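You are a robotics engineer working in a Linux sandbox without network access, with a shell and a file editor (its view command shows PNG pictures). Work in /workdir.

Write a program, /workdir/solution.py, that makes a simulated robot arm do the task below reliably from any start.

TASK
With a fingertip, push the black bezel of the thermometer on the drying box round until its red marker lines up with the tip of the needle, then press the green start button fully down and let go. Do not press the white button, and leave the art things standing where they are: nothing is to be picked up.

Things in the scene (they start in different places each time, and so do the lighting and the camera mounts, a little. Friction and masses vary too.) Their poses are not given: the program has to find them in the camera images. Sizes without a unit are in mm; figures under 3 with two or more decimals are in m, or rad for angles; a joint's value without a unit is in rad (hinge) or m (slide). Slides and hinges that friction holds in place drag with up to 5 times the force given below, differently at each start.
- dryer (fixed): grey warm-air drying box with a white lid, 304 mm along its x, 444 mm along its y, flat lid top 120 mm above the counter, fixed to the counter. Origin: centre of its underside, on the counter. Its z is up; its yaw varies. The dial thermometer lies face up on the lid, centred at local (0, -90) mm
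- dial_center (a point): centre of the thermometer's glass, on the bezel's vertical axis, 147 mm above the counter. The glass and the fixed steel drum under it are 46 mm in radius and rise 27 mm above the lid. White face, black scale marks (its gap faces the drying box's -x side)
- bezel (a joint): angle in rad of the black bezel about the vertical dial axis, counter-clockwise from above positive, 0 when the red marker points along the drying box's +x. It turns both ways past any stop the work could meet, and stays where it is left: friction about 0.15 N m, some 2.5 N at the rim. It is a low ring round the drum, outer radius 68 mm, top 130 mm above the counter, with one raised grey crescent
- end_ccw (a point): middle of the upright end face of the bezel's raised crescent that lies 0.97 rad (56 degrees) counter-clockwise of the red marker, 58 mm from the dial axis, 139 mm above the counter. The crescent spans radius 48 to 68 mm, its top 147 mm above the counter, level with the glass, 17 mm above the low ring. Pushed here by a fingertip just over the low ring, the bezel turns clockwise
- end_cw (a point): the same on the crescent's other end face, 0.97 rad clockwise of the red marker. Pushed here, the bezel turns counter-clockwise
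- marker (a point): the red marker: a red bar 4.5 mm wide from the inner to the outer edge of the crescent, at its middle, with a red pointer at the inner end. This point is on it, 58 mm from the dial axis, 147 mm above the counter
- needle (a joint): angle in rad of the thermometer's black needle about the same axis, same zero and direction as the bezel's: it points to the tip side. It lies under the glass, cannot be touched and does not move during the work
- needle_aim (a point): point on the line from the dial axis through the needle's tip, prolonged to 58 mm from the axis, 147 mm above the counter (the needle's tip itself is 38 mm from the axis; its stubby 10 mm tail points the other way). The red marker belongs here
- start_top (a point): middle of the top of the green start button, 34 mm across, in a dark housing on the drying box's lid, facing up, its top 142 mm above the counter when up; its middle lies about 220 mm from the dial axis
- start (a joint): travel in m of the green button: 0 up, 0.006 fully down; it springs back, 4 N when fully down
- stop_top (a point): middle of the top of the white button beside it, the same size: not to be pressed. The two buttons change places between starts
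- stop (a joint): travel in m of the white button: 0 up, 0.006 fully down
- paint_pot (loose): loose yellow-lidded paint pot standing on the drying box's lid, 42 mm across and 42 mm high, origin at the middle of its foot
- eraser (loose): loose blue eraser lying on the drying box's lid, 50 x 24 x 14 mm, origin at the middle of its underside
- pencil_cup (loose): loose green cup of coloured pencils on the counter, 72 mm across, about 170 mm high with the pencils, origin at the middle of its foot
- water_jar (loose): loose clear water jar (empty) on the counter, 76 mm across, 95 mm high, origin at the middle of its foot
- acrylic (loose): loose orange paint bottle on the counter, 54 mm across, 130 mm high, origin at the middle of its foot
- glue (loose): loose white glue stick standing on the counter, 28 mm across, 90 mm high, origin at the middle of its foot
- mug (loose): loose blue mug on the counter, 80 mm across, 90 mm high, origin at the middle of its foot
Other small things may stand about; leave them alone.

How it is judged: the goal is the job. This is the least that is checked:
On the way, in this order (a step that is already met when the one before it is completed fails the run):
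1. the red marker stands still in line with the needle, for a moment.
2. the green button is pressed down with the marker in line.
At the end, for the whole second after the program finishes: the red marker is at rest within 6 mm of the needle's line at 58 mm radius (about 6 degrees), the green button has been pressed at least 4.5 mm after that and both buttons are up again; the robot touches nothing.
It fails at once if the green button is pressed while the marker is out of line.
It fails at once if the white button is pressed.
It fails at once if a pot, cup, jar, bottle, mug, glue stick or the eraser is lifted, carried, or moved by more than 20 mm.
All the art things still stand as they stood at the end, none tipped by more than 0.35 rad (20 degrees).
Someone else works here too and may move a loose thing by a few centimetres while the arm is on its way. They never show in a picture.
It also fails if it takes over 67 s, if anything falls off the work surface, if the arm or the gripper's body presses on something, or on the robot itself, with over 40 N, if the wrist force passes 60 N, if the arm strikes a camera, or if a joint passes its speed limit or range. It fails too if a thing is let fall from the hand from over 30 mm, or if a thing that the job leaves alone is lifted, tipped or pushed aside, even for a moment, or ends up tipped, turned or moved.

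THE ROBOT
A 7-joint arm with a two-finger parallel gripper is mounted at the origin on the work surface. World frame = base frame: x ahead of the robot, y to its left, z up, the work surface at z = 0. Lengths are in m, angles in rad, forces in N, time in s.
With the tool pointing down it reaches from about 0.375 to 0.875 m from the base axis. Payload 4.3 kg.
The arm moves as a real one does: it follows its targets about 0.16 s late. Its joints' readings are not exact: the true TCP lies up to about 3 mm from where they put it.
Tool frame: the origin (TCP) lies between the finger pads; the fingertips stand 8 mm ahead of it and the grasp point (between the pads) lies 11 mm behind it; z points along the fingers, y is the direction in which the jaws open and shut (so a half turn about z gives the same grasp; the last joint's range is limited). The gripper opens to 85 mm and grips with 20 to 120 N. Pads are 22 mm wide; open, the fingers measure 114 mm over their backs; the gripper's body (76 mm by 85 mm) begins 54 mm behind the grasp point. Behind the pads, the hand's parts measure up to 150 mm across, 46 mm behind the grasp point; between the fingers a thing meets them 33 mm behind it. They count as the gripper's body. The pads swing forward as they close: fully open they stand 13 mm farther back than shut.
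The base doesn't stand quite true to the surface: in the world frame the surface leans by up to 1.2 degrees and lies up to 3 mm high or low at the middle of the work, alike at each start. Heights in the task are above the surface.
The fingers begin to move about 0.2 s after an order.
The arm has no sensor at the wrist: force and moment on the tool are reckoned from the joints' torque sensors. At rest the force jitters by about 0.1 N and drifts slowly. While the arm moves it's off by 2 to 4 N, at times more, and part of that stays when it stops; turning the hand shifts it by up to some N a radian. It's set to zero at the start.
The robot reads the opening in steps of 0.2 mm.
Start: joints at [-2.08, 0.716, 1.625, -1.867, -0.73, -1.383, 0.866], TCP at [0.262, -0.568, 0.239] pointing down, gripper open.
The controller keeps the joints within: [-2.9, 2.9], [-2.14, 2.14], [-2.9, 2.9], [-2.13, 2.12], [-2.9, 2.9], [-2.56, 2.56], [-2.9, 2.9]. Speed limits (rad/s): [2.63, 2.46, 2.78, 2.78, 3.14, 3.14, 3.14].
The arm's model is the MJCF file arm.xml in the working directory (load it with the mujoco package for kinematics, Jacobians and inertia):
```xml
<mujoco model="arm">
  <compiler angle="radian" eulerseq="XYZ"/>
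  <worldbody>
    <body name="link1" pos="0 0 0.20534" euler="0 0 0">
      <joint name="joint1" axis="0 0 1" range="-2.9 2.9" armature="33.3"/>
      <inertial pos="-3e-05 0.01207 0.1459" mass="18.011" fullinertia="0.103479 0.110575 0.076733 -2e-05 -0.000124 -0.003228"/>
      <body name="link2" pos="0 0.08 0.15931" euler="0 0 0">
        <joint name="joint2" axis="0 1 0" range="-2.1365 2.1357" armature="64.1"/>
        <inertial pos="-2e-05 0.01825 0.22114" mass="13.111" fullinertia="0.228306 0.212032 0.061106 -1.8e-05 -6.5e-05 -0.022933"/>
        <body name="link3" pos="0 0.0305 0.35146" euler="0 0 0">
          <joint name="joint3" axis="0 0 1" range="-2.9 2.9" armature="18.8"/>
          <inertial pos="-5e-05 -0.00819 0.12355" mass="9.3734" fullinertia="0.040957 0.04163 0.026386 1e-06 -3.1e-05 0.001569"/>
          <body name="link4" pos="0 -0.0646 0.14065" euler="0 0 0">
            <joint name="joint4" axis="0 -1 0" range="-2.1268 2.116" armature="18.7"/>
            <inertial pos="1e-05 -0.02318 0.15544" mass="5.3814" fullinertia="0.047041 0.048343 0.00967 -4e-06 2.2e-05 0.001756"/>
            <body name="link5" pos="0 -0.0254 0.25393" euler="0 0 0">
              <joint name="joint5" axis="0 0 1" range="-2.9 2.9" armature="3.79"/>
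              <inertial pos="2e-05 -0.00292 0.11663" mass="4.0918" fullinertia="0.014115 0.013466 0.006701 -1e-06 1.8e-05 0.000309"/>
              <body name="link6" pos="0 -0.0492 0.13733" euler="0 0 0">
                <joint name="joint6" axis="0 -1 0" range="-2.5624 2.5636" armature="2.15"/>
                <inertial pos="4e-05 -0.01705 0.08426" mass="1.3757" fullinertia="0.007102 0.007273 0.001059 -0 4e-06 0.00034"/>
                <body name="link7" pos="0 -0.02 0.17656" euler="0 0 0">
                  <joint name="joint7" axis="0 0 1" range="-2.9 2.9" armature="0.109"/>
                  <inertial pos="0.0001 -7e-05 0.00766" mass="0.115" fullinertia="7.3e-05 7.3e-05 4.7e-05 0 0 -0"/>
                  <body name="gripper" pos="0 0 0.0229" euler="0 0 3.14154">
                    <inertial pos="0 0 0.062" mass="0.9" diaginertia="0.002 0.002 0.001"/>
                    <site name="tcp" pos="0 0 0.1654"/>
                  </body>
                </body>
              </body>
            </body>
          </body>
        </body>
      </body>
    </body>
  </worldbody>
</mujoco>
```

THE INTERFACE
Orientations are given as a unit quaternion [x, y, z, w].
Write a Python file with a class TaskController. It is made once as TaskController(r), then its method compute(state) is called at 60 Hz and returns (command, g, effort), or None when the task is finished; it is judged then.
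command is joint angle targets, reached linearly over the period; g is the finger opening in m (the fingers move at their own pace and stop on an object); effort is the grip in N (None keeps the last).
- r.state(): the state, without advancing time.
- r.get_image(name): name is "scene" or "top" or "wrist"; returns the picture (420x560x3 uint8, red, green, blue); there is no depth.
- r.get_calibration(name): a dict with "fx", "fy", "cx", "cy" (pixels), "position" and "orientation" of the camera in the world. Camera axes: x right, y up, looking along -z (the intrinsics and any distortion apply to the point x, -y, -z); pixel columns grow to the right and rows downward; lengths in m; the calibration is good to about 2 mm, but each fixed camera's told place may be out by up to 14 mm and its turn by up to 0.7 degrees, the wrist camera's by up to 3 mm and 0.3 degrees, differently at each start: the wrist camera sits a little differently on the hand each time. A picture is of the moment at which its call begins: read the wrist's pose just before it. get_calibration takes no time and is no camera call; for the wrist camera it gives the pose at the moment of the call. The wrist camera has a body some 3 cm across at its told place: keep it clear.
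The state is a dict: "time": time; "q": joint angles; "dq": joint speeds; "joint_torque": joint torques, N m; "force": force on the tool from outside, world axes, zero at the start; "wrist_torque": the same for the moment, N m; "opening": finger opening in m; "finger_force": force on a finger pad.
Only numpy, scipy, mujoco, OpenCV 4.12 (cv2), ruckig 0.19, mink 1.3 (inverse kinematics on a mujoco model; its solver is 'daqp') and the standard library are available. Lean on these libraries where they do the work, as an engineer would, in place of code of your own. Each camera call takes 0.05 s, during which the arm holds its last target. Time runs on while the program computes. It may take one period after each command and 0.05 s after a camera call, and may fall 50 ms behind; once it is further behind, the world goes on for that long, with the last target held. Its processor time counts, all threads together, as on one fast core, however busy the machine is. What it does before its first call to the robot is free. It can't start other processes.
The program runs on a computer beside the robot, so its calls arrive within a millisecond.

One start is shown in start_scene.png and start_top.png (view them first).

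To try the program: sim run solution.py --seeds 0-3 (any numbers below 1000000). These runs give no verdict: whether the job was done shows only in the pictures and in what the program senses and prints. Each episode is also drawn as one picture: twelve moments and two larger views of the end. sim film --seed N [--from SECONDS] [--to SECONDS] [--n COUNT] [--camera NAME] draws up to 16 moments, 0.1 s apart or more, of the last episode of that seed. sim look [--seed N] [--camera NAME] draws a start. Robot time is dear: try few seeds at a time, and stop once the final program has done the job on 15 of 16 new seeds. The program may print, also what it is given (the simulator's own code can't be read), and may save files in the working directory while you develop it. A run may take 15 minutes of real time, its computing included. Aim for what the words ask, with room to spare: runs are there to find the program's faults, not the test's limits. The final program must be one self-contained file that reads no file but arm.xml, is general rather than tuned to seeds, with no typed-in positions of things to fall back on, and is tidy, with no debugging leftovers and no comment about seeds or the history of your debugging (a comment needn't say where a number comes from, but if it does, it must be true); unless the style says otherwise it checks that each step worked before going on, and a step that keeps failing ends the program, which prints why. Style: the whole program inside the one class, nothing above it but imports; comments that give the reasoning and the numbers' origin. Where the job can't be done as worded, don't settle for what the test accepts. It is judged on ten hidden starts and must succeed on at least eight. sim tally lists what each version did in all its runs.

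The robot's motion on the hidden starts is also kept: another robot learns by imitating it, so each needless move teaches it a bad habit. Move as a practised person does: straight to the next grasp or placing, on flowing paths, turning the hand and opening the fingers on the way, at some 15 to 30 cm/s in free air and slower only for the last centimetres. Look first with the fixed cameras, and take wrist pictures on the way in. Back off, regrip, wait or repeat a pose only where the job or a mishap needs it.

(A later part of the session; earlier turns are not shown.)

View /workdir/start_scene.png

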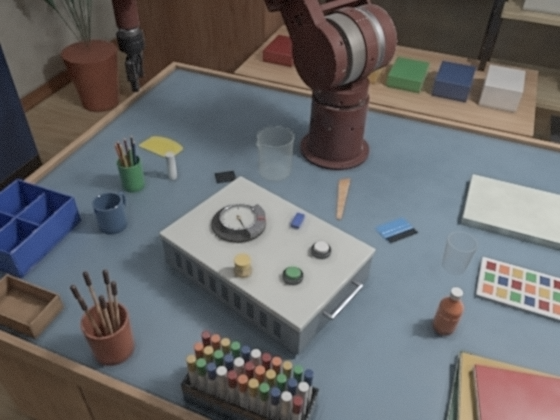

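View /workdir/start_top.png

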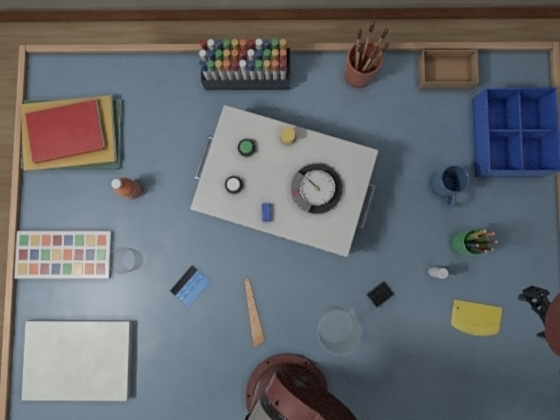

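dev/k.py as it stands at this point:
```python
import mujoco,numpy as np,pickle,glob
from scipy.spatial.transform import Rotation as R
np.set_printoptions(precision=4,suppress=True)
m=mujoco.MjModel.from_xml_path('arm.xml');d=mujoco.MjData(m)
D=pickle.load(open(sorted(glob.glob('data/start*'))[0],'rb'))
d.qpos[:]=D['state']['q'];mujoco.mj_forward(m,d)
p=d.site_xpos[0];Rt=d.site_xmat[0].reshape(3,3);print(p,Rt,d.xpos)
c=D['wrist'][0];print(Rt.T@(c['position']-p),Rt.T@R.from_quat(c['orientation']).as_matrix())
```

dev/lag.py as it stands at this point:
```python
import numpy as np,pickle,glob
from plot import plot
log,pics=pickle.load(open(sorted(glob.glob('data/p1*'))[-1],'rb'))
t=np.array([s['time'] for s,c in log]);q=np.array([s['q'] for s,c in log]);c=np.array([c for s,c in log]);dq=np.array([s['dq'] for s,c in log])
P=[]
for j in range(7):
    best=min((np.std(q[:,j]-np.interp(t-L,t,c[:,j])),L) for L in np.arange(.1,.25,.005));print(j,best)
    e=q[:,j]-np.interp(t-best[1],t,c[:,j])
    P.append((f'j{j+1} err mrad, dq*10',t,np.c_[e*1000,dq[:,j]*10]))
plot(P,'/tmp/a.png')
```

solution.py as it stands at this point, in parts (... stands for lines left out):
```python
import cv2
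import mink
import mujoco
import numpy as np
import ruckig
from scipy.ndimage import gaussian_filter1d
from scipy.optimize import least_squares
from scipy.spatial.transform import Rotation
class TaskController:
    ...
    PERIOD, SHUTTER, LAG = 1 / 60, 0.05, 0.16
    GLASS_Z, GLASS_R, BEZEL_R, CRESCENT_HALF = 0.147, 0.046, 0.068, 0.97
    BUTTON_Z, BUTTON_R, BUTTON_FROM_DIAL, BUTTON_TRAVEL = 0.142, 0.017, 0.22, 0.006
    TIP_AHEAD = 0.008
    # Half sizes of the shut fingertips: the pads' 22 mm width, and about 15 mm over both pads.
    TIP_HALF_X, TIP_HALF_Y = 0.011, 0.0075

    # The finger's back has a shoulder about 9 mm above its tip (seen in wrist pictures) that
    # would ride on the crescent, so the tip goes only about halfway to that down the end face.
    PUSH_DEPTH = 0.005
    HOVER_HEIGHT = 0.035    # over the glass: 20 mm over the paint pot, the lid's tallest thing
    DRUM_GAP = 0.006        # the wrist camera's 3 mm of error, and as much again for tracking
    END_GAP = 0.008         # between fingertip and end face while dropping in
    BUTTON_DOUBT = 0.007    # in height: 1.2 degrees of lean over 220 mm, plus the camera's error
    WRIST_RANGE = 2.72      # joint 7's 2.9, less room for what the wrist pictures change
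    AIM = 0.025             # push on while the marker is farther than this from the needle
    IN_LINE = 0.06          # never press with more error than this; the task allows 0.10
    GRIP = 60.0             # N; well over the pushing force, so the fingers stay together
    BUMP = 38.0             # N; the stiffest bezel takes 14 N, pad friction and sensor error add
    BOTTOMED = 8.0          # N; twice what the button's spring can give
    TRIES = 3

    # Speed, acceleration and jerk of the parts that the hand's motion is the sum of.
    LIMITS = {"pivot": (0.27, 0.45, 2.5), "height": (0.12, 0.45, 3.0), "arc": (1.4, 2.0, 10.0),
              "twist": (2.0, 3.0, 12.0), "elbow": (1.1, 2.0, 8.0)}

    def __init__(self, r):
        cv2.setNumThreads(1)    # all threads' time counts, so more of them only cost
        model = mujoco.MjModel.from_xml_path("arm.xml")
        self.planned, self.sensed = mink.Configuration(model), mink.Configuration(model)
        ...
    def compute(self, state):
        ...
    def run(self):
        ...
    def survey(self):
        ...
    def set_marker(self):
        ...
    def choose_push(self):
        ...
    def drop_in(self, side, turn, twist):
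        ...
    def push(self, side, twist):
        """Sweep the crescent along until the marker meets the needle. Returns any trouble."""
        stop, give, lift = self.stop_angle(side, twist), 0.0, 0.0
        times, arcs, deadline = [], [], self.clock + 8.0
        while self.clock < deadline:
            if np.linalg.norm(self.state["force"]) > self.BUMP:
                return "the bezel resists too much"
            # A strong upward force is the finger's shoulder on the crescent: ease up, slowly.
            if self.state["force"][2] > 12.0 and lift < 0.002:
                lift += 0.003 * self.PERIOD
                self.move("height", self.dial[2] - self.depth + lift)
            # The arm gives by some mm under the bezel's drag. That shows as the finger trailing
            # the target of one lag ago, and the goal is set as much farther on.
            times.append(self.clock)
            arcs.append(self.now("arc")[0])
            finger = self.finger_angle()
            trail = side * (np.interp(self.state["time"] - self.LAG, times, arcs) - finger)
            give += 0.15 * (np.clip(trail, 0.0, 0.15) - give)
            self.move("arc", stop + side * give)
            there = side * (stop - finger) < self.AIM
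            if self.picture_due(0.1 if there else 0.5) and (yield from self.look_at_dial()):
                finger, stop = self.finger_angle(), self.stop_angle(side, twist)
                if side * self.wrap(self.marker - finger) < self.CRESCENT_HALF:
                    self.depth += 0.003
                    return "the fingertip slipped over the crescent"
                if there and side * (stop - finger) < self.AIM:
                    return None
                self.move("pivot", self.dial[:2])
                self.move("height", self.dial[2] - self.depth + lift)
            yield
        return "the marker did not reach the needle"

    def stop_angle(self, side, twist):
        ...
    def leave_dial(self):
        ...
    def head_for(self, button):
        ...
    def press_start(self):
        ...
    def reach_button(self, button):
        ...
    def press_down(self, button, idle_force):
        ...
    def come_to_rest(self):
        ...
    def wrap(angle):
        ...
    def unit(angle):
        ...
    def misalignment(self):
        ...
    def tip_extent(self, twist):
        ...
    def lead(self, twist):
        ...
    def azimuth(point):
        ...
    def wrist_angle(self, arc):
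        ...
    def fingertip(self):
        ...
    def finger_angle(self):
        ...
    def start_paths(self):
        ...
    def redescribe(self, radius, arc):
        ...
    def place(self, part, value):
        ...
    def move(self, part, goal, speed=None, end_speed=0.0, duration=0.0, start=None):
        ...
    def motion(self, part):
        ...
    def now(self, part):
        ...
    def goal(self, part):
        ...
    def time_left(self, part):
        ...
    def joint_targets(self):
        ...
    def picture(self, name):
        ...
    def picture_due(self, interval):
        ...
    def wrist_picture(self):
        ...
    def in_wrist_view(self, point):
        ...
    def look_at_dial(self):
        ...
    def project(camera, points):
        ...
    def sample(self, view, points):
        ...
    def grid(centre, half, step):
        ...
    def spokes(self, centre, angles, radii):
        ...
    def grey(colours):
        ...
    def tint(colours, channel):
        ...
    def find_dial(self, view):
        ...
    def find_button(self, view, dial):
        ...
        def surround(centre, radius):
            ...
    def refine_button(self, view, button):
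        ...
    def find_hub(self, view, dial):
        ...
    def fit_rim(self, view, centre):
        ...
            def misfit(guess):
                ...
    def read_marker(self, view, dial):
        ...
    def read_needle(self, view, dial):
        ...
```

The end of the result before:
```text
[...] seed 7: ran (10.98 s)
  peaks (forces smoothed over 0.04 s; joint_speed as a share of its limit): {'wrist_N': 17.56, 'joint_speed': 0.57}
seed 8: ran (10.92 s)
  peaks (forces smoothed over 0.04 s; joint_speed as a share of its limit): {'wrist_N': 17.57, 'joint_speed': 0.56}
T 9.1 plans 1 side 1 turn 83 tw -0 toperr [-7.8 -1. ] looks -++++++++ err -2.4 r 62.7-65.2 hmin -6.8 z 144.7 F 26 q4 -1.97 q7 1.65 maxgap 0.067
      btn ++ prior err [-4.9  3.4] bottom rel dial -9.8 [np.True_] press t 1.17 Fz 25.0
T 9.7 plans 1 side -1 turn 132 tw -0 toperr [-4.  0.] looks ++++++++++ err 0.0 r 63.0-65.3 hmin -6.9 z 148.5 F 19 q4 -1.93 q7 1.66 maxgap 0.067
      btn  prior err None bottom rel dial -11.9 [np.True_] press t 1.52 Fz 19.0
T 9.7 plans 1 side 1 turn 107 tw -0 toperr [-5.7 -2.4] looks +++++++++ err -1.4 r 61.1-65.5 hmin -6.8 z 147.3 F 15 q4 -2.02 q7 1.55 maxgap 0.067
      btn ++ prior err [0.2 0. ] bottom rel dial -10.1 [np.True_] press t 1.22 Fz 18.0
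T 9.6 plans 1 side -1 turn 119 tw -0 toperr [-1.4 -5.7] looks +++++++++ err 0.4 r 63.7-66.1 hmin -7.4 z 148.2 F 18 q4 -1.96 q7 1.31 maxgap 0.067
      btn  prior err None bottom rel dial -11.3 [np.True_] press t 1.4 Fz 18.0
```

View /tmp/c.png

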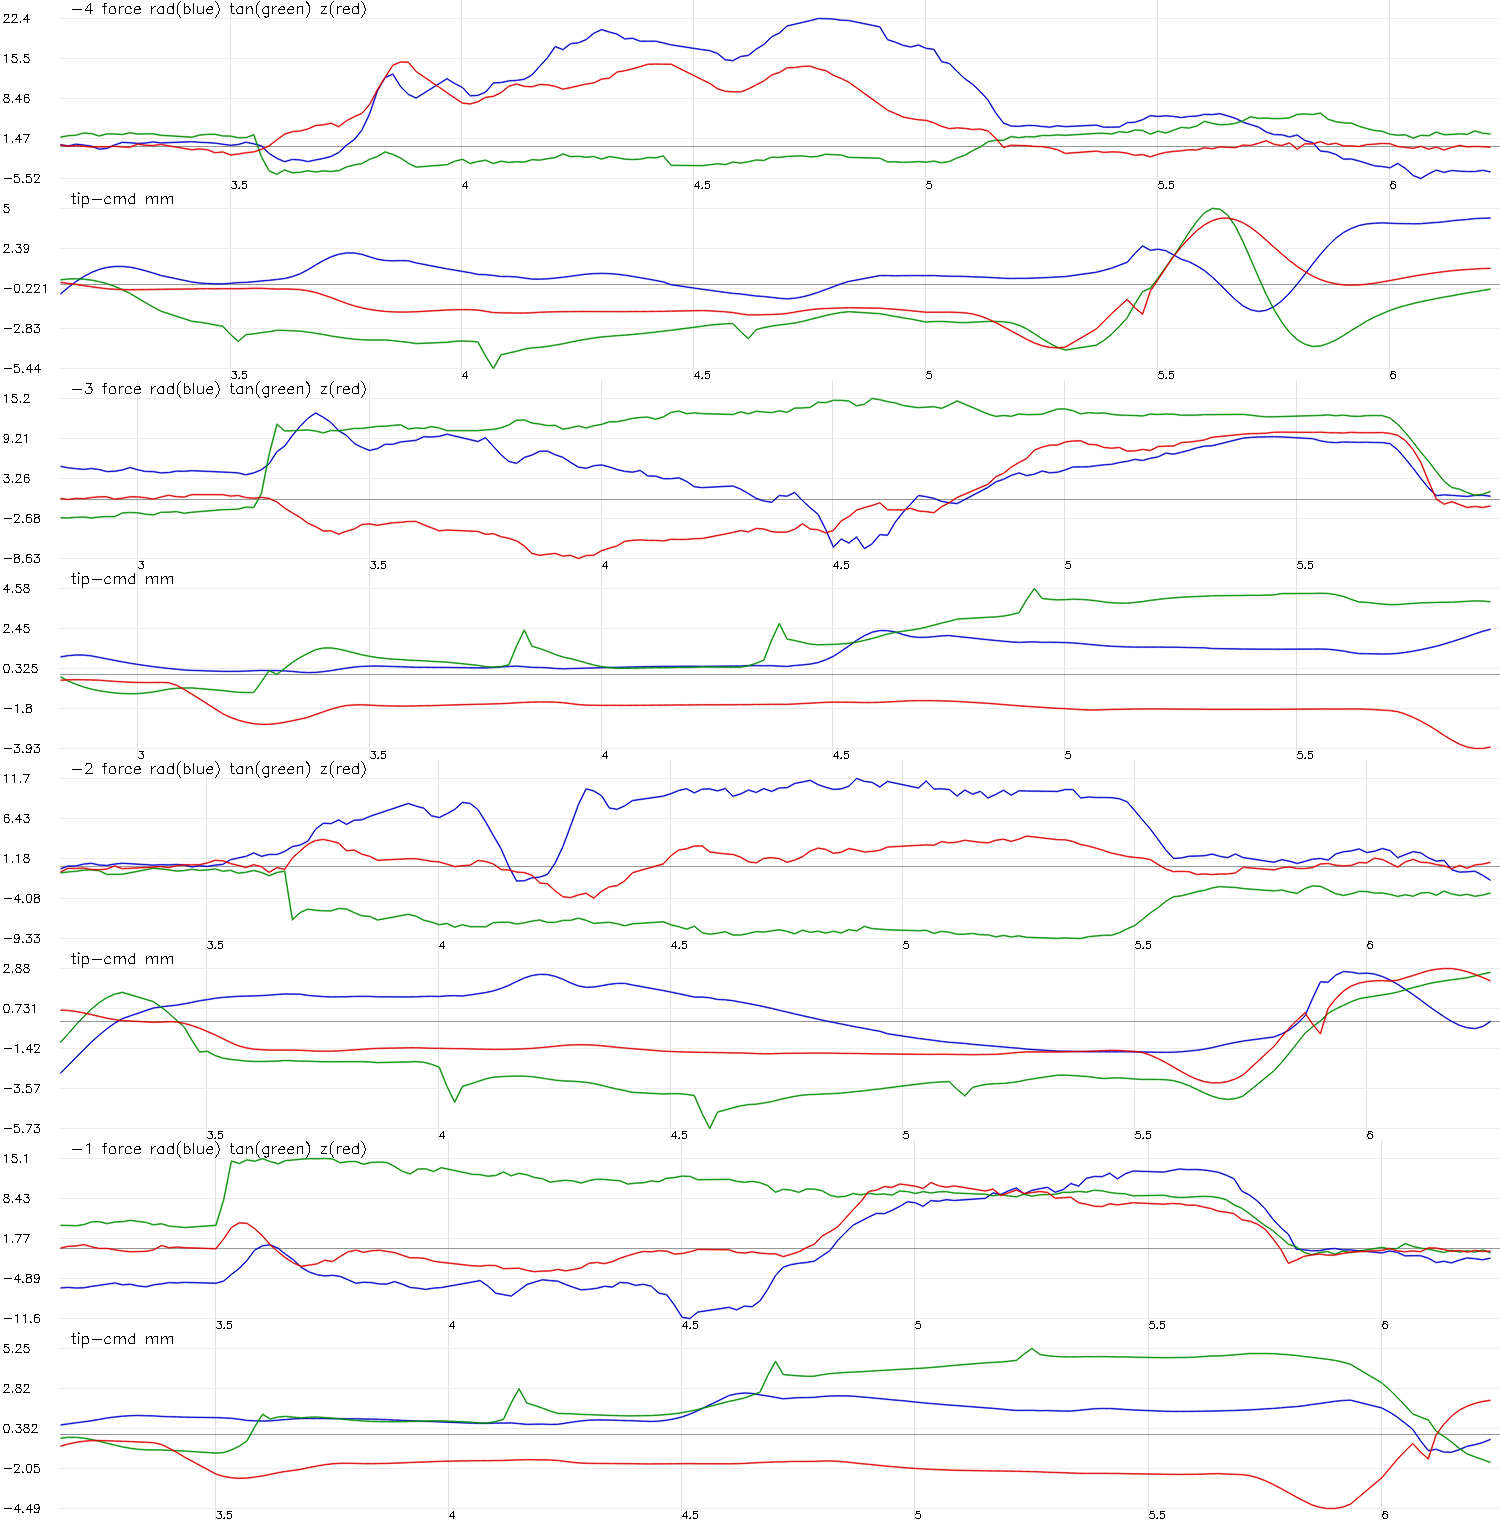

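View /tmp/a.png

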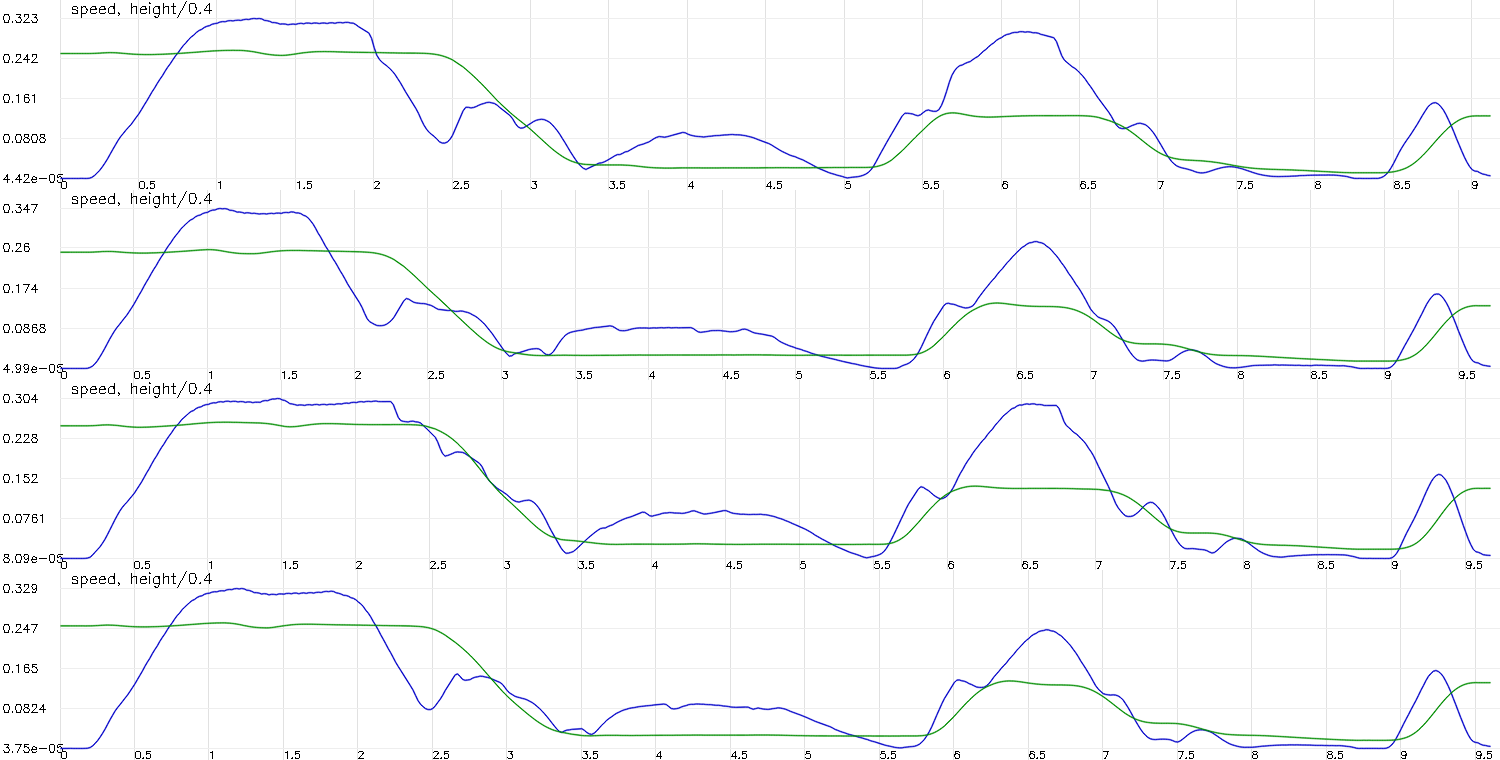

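```bash
cd /workdir; python dev/show.py -4; python dev/show.py -2 | tail -12; python dev/show.py -4 >/dev/null;python - <<'E'
import numpy as np,pickle,glob,cv2
fs=sorted(glob.glob('data/run*'))
g=lambda im:(255*(im/255)**.6).astype(np.uint8)[...,::-1]
o=[]
for k in [-4,-3,-2,-1]:
    log,pics,ev=pickle.load(open(fs[k],'rb'));row=[]
    for t in [3.4,3.95,4.5,5.0]:
        p=min(pics,key=lambda p:abs(p[0]-t));l=min(log,key=lambda l:abs(l[0]['time']-p[0]))
        im=cv2.resize(g(p[3][245:315,265:360]),None,fx=5,fy=5,interpolation=cv2.INTER_CUBIC).copy()
        cv2.putText(im,f"{k} t{p[0]:.2f} Fz {l[0]['force'][2]:.0f} ff {l[0]['finger_force']:.0f}",(5,20),0,.6,(0,255,255),2);row.append(im)
    o.append(np.hstack(row))
cv2.imwrite('/tmp/c.png',np.vstack(o))
E
```

View /tmp/c.png

View /tmp/b.png

```text
0.0 plan (1, np.float64(1.4439384808371338), np.float64(-0.0)) [ 601.6 -106.1  147. ] -120.2 -37.5
1.9 look False [ 601.6 -106.1  147. ] m -120.2 n -37.5 err 82.7 | r 158.6 h 84.9 lead 22.5
2.2 look True [ 611.2 -111.   147.1] m -121.1 n -37.5 err 83.6 | r 102.7 h 84.1 lead 43.1
2.5 look True [ 611.4 -110.3  147.3] m -121.2 n -37.9 err 83.3 | r 84.1 h 78.3 lead 57.2
2.8 look True [ 611.5 -109.8  146.2] m -121.2 n -38.1 err 83.1 | r 65.2 h 44.8 lead 67.1
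2.92 push
3.35 look True [ 611.2 -109.5  145.2] m -121.2 n -37.9 err 83.3 | r 63.3 h -3.9 lead 70.0
3.9 look True [ 611.5 -107.8  145.1] m -100.4 n -37.7 err 62.7 | r 65.2 h -6.6 lead 62.5
4.45 look True [ 610.3 -105.6  144.6] m -55.5 n -37.4 err 18.1 | r 64.4 h -6.0 lead 62.9
4.83 look True [ 609.4 -105.1  144.6] m -37.1 n -37.7 err -0.6 | r 64.0 h -5.9 lead 63.3
5.3 look True [ 609.4 -105.1  144.7] m -35.3 n -37.7 err -2.4 | r 63.7 h 0.4 lead 67.4
6.27 button [485.7  93.8 139.7] [481.8  95.1] [525.9  -2.1 180.7]
6.62 button [481.8  95.1 139.7] [480.7  97.1] [494.5  72.9 179.3]
7.0 press
8.17 pressed True [480.8  97.2 134.9]
gaps [499  12] [17. 67.]
2.97 push
3.32 look True [572.  -24.1 147.3] m -145.9 n -37.3 err 108.6 | r 63.0 h -0.6 lead 68.7
3.87 look True [571.7 -23.5 147.4] m -134.1 n -37.4 err 96.7 | r 63.9 h -6.5 lead 60.7
4.42 look True [570.7 -22.9 147.6] m -91.7 n -37.0 err 54.7 | r 64.3 h -6.6 lead 60.5
4.97 look True [569.6 -23.  147.3] m -49.3 n -36.7 err 12.6 | r 61.9 h -6.5 lead 61.2
5.27 look True [569.3 -23.1 147.2] m -36.9 n -36.7 err 0.2 | r 61.2 h -6.5 lead 61.5
5.73 look True [569.3 -23.2 147.3] m -35.1 n -36.5 err -1.4 | r 61.6 h 2.1 lead 64.9
6.67 button [665.4 178.3 142.3] [665.2 177.3] [622.6  70.6 183.3]
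7.02 button [665.2 177.3 142.3] [665.5 177.7] [652.5 150.9 182.5]
7.5 press
8.72 pressed True [665.6 178.3 137.3]
gaps [532  12] [17. 67.]
```

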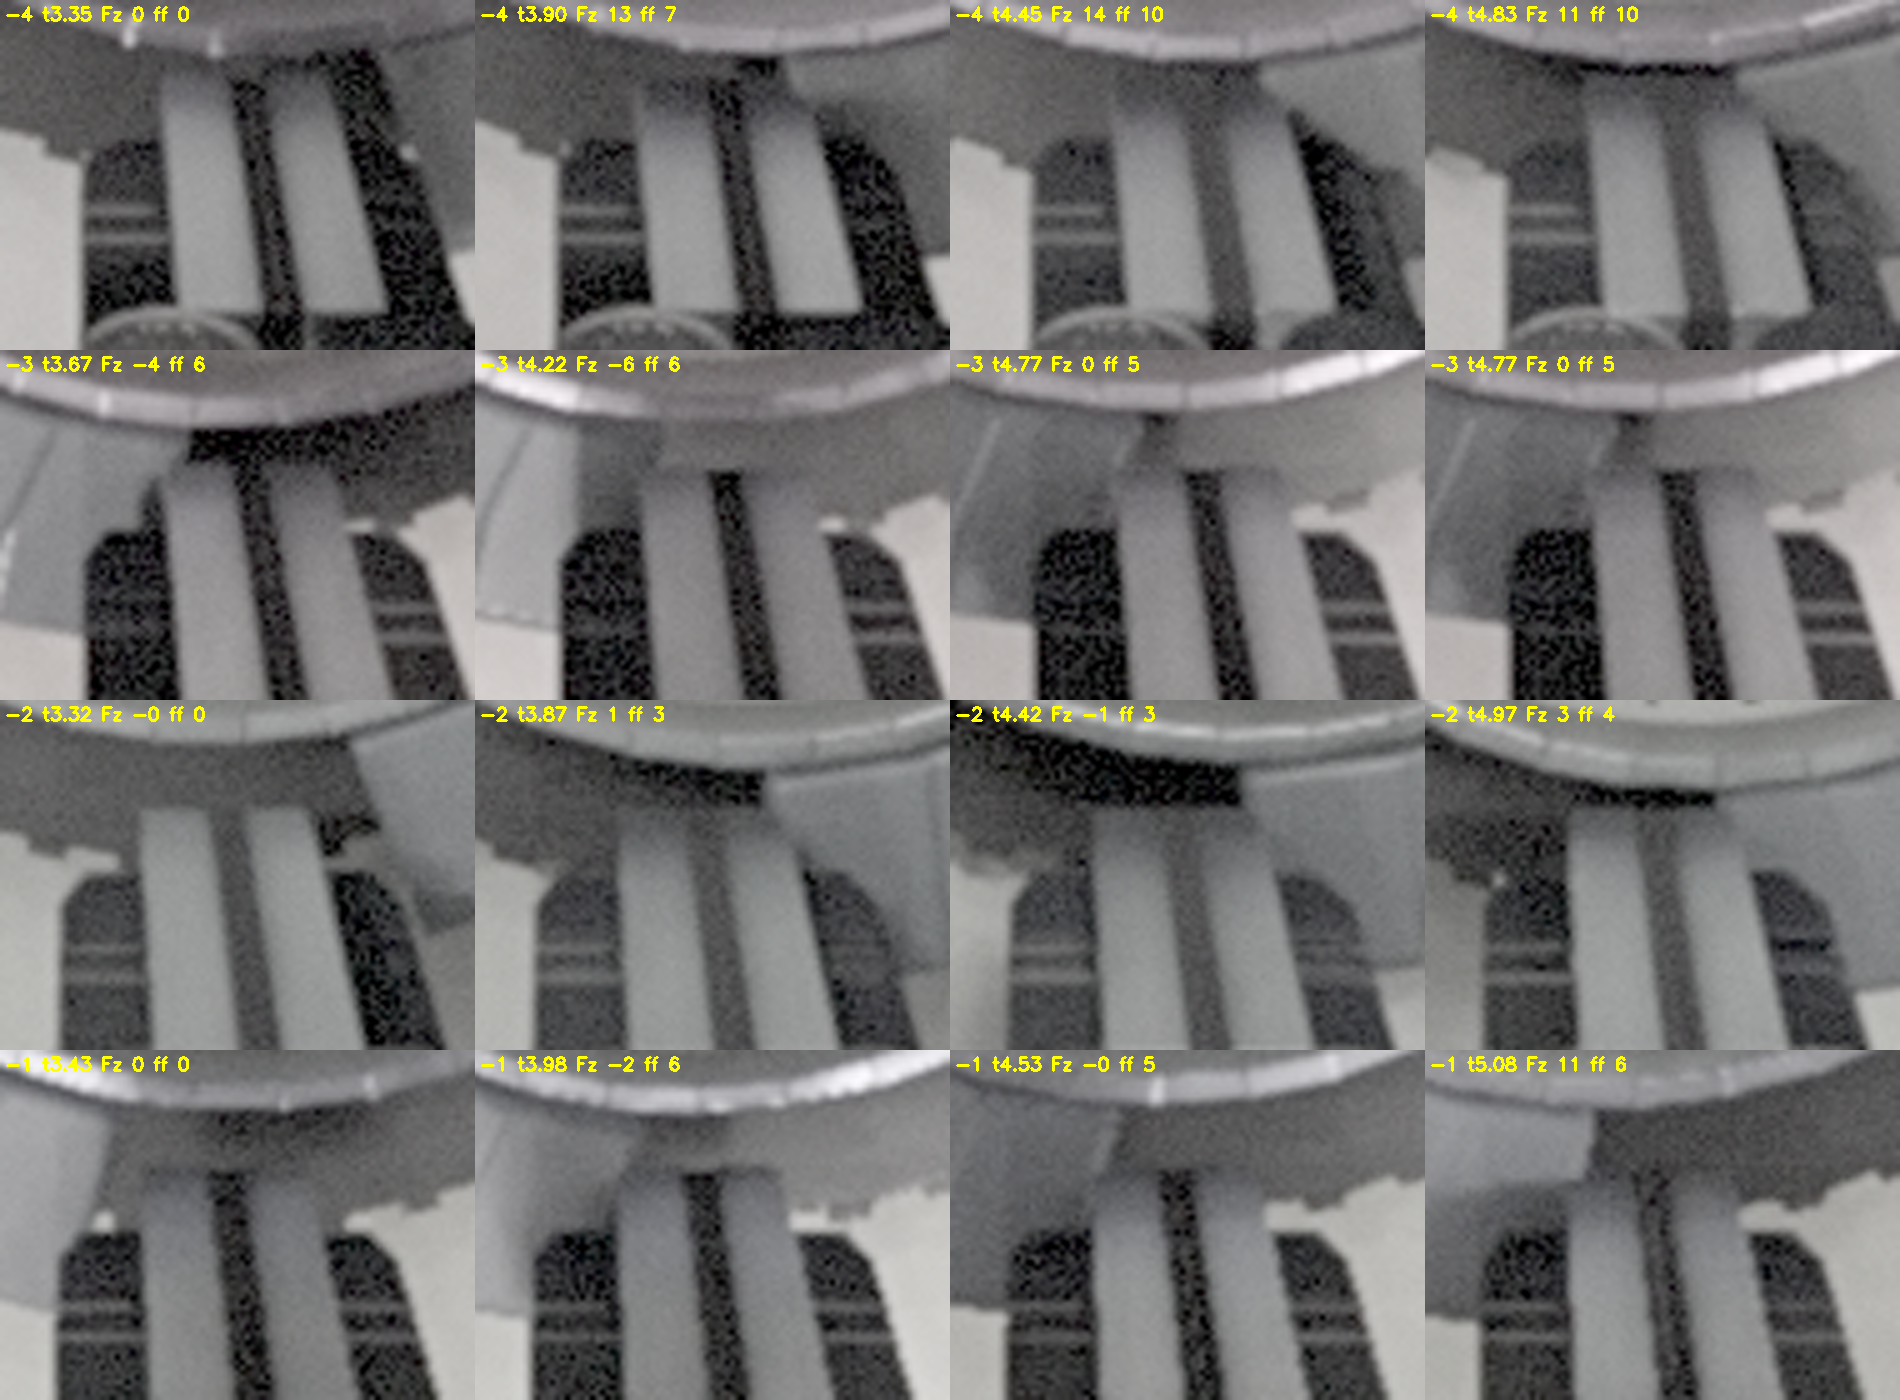

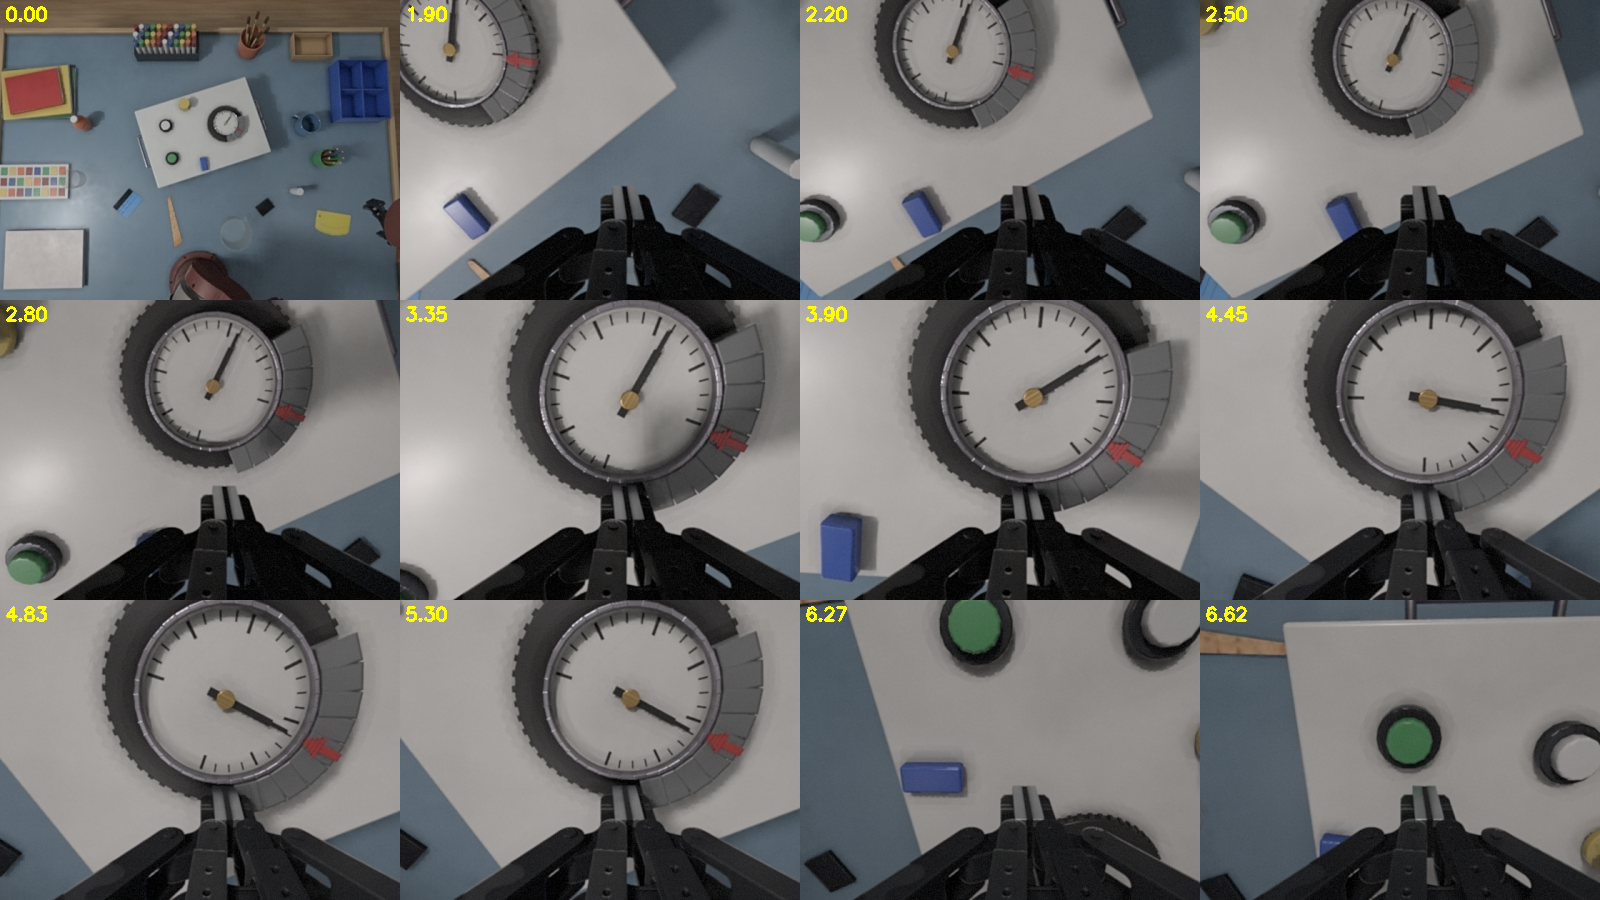

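```bash
cd /workdir; python - <<'E'
s=open('solution.py').read()
def rep(a,b):
    global s
    assert s.count(a)==1,a
    s=s.replace(a,b)
rep('''    # would ride on the crescent, so the tip goes only about halfway to that down the end face.
    PUSH_DEPTH = 0.005
''','''    # would ride on the crescent. So the tip goes only 6 mm down the end face: this much, and
    # the 2 mm by which the arm settles under its target.
    PUSH_DEPTH = 0.004
''')
rep('''            self.move("arc", stop + side * give)
''','''            # Aim a shade short: the arm runs on a little, and the bezel cannot be pulled back.
            self.move("arc", stop + side * (give - self.AIM / 2))
''')
rep('"arc": (1.4, 2.0, 10.0)','"arc": (1.4, 1.8, 10.0)')
rep('IN_LINE = 0.06 ','IN_LINE = 0.07 ')
open('solution.py','w').write(s)
E
mkdir -p data/looks; time (for s in $(seq 100 159); do f=$(sim look --seed $s --camera top | awk '{print $2}'); mv $f data/looks/$s.png; done)
cat > dev/looks.py <<'E'
import sys;sys.path.insert(0,'/workdir')
import numpy as np,pickle,glob,cv2
from solution import TaskController as T
np.set_printoptions(precision=0,suppress=True,linewidth=170)
s=T(None);deg=lambda a:None if a is None else round(float(np.degrees(s.wrap(a))))
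c=pickle.load(open(sorted(glob.glob('data/start*'))[0],'rb'))['top'][0];o=[]
for f in sorted(glob.glob('data/looks/*')):
    v=(c,cv2.imread(f)[...,::-1].astype(np.float32));d=s.find_dial(v);b=s.find_button(v,d)
    s.dial,s.marker,s.needle=d,s.read_marker(v,d),s.read_needle(v,d);pl=s.choose_push()
    print(f[-7:-4],d[:2]*1000,deg(s.marker),deg(s.needle),None if b is None else (b-d)[:2]*1000,pl[0],round(np.degrees(pl[1])),deg(pl[2]))
    im=s.sample(v,s.grid(d+[0,.08,0],.19,.002))[::-1,:,::-1].astype(np.uint8).copy();P=lambda p:(int(95+(p[0]-d[0])/.002),int(95-(p[1]-d[1]-.08)/.002))
    for a,col in((s.marker,(0,0,255)),(s.needle,(255,0,0))):
        if a is not None: cv2.line(im,P(d+.072*s.unit(a)),P(d+.095*s.unit(a)),col,2)
    if b is not None: cv2.circle(im,P(b),2,(255,0,255),-1)
    cv2.putText(im,f[-7:-4],(2,12),0,.45,(0,255,255));o.append(im)
cv2.imwrite('/tmp/a.png',np.vstack([np.hstack(o[i:i+10]) for i in range(0,len(o),10)]))
E
python dev/looks.py
```

View /tmp/a.png

```text
100 [563. -29.] 174 44 [134. 184.] -1 129 0
101 [584. -53.] -122 14 [ 67. 215.] 1 135 0
102 [538. -32.] 169 17 [ 83. 203.] -1 153 0
103 [610. -87.] 147 62 [-119.  203.] -1 85 0
104 [572. -25.] -164 -33 [ 10. 228.] 1 132 0
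105 [585. -13.] 142 -15 [ 70. 226.] -1 157 0
106 [575. -26.] -165 -9 [-43. 229.] 1 156 0
107 [608. -50.] 138 9 [-94. 215.] -1 129 0
108 [561. -58.] 119 -43 [-24. 239.] -1 162 10
109 [574.  -8.] 135 5 [106. 209.] -1 129 0
110 [585. -78.] -133 -35 [ 65. 214.] 1 98 0
111 [556. -97.] 140 41 [-77. 219.] -1 99 0
112 [538. -10.] 158 -76 [ 29. 221.] 1 126 0
113 [ 552. -125.] -115 -3 [ 47. 223.] 1 112 0
114 [ 610. -120.] -156 19 [ 32. 219.] 1 175 0
115 [626. -48.] 146 -53 [-105.  204.] 1 161 0
116 [600.  -5.] -149 19 [-14. 226.] 1 168 0
117 [ 566. -115.] 151 -6 [ 94. 207.] -1 157 0
118 [595. -24.] 113 -5 [-12. 237.] -1 118 0
119 [ 567. -132.] 123 -18 [126. 194.] -1 140 0
120 [ 599. -112.] -165 16 [-80. 208.] -1 179 0
121 [566. -80.] -139 15 [ 57. 226.] 1 155 0
122 [ 583. -107.] 170 32 [ 95. 204.] -1 138 0
123 [ 546. -115.] 148 -51 [ 76. 215.] 1 161 0
124 [605. -38.] -117 29 [-102.  209.] 1 145 0
125 [ 607. -127.] 127 25 [ 48. 233.] -1 102 0
126 [594.   1.] 151 -32 [-122.  197.] 1 177 0
127 [561. -88.] -152 -10 [ 14. 223.] 1 142 0
128 [593. -59.] -173 -61 [-32. 229.] 1 112 0
129 [ 579. -112.] -127 52 [-11. 234.] -1 180 0
130 [ 546. -105.] 169 27 [ 81. 215.] -1 142 0
131 [576. -60.] -136 -71 [ 11. 227.] 1 65 0
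132 [562. -27.] -150 60 [-117.  204.] -1 150 0
133 [564. -70.] 160 24 [101. 212.] -1 136 0
134 [615. -50.] -131 -15 [-94. 208.] 1 115 0
135 [597. -82.] 161 -17 [-11. 222.] -1 177 0
136 [ 566. -115.] 176 37 [-30. 220.] -1 139 0
137 [553. -24.] 145 -48 [ 17. 224.] 1 167 0
138 [606.  -8.] -151 62 [ -7. 222.] -1 147 0
139 [ 552. -114.] 109 10 [ 20. 212.] -1 99 0
140 [564. -32.] 176 0 [102. 212.] -1 176 0
141 [560. -18.] 177 -10 [116. 198.] 1 173 0
142 [ 555. -106.] 151 37 [ 97. 220.] -1 114 0
143 [587. -18.] -126 32 [ 35. 235.] 1 158 0
144 [558. -62.] -158 -2 [-64. 221.] 1 156 0
145 [545. -92.] -169 38 [-16. 236.] -1 153 0
146 [543. -58.] 132 -32 [ 56. 225.] -1 164 0
147 [588. -35.] 156 37 [ 58. 211.] -1 119 0
148 [572. -55.] -116 -7 [ 34. 235.] 1 109 0
149 [ 562. -105.] 153 3 [ 42. 218.] -1 150 0
150 [544.  -7.] -160 15 [ 97. 213.] 1 176 0
151 [574. -87.] -177 2 [-86. 218.] 1 179 0
152 [ 572. -103.] -141 6 [ 63. 224.] 1 148 0
153 [612. -55.] -112 -3 [-106.  200.] 1 109 0
154 [549. -27.] 115 40 [ -2. 235.] -1 75 0
155 [554.  -8.] -147 -30 [ 44. 233.] 1 117 0
156 [ 520. -135.] -163 -49 [ 16. 225.] 1 114 0
157 [538.  -4.] -144 -36 [-13. 235.] 1 108 0
158 [593. -24.] -117 36 [ 52. 217.] 1 153 -1
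159 [558. -62.] 157 56 [-11. 228.] -1 101 0

real	4m52.132s
user	0m3.759s
sys	0m1.625s
```

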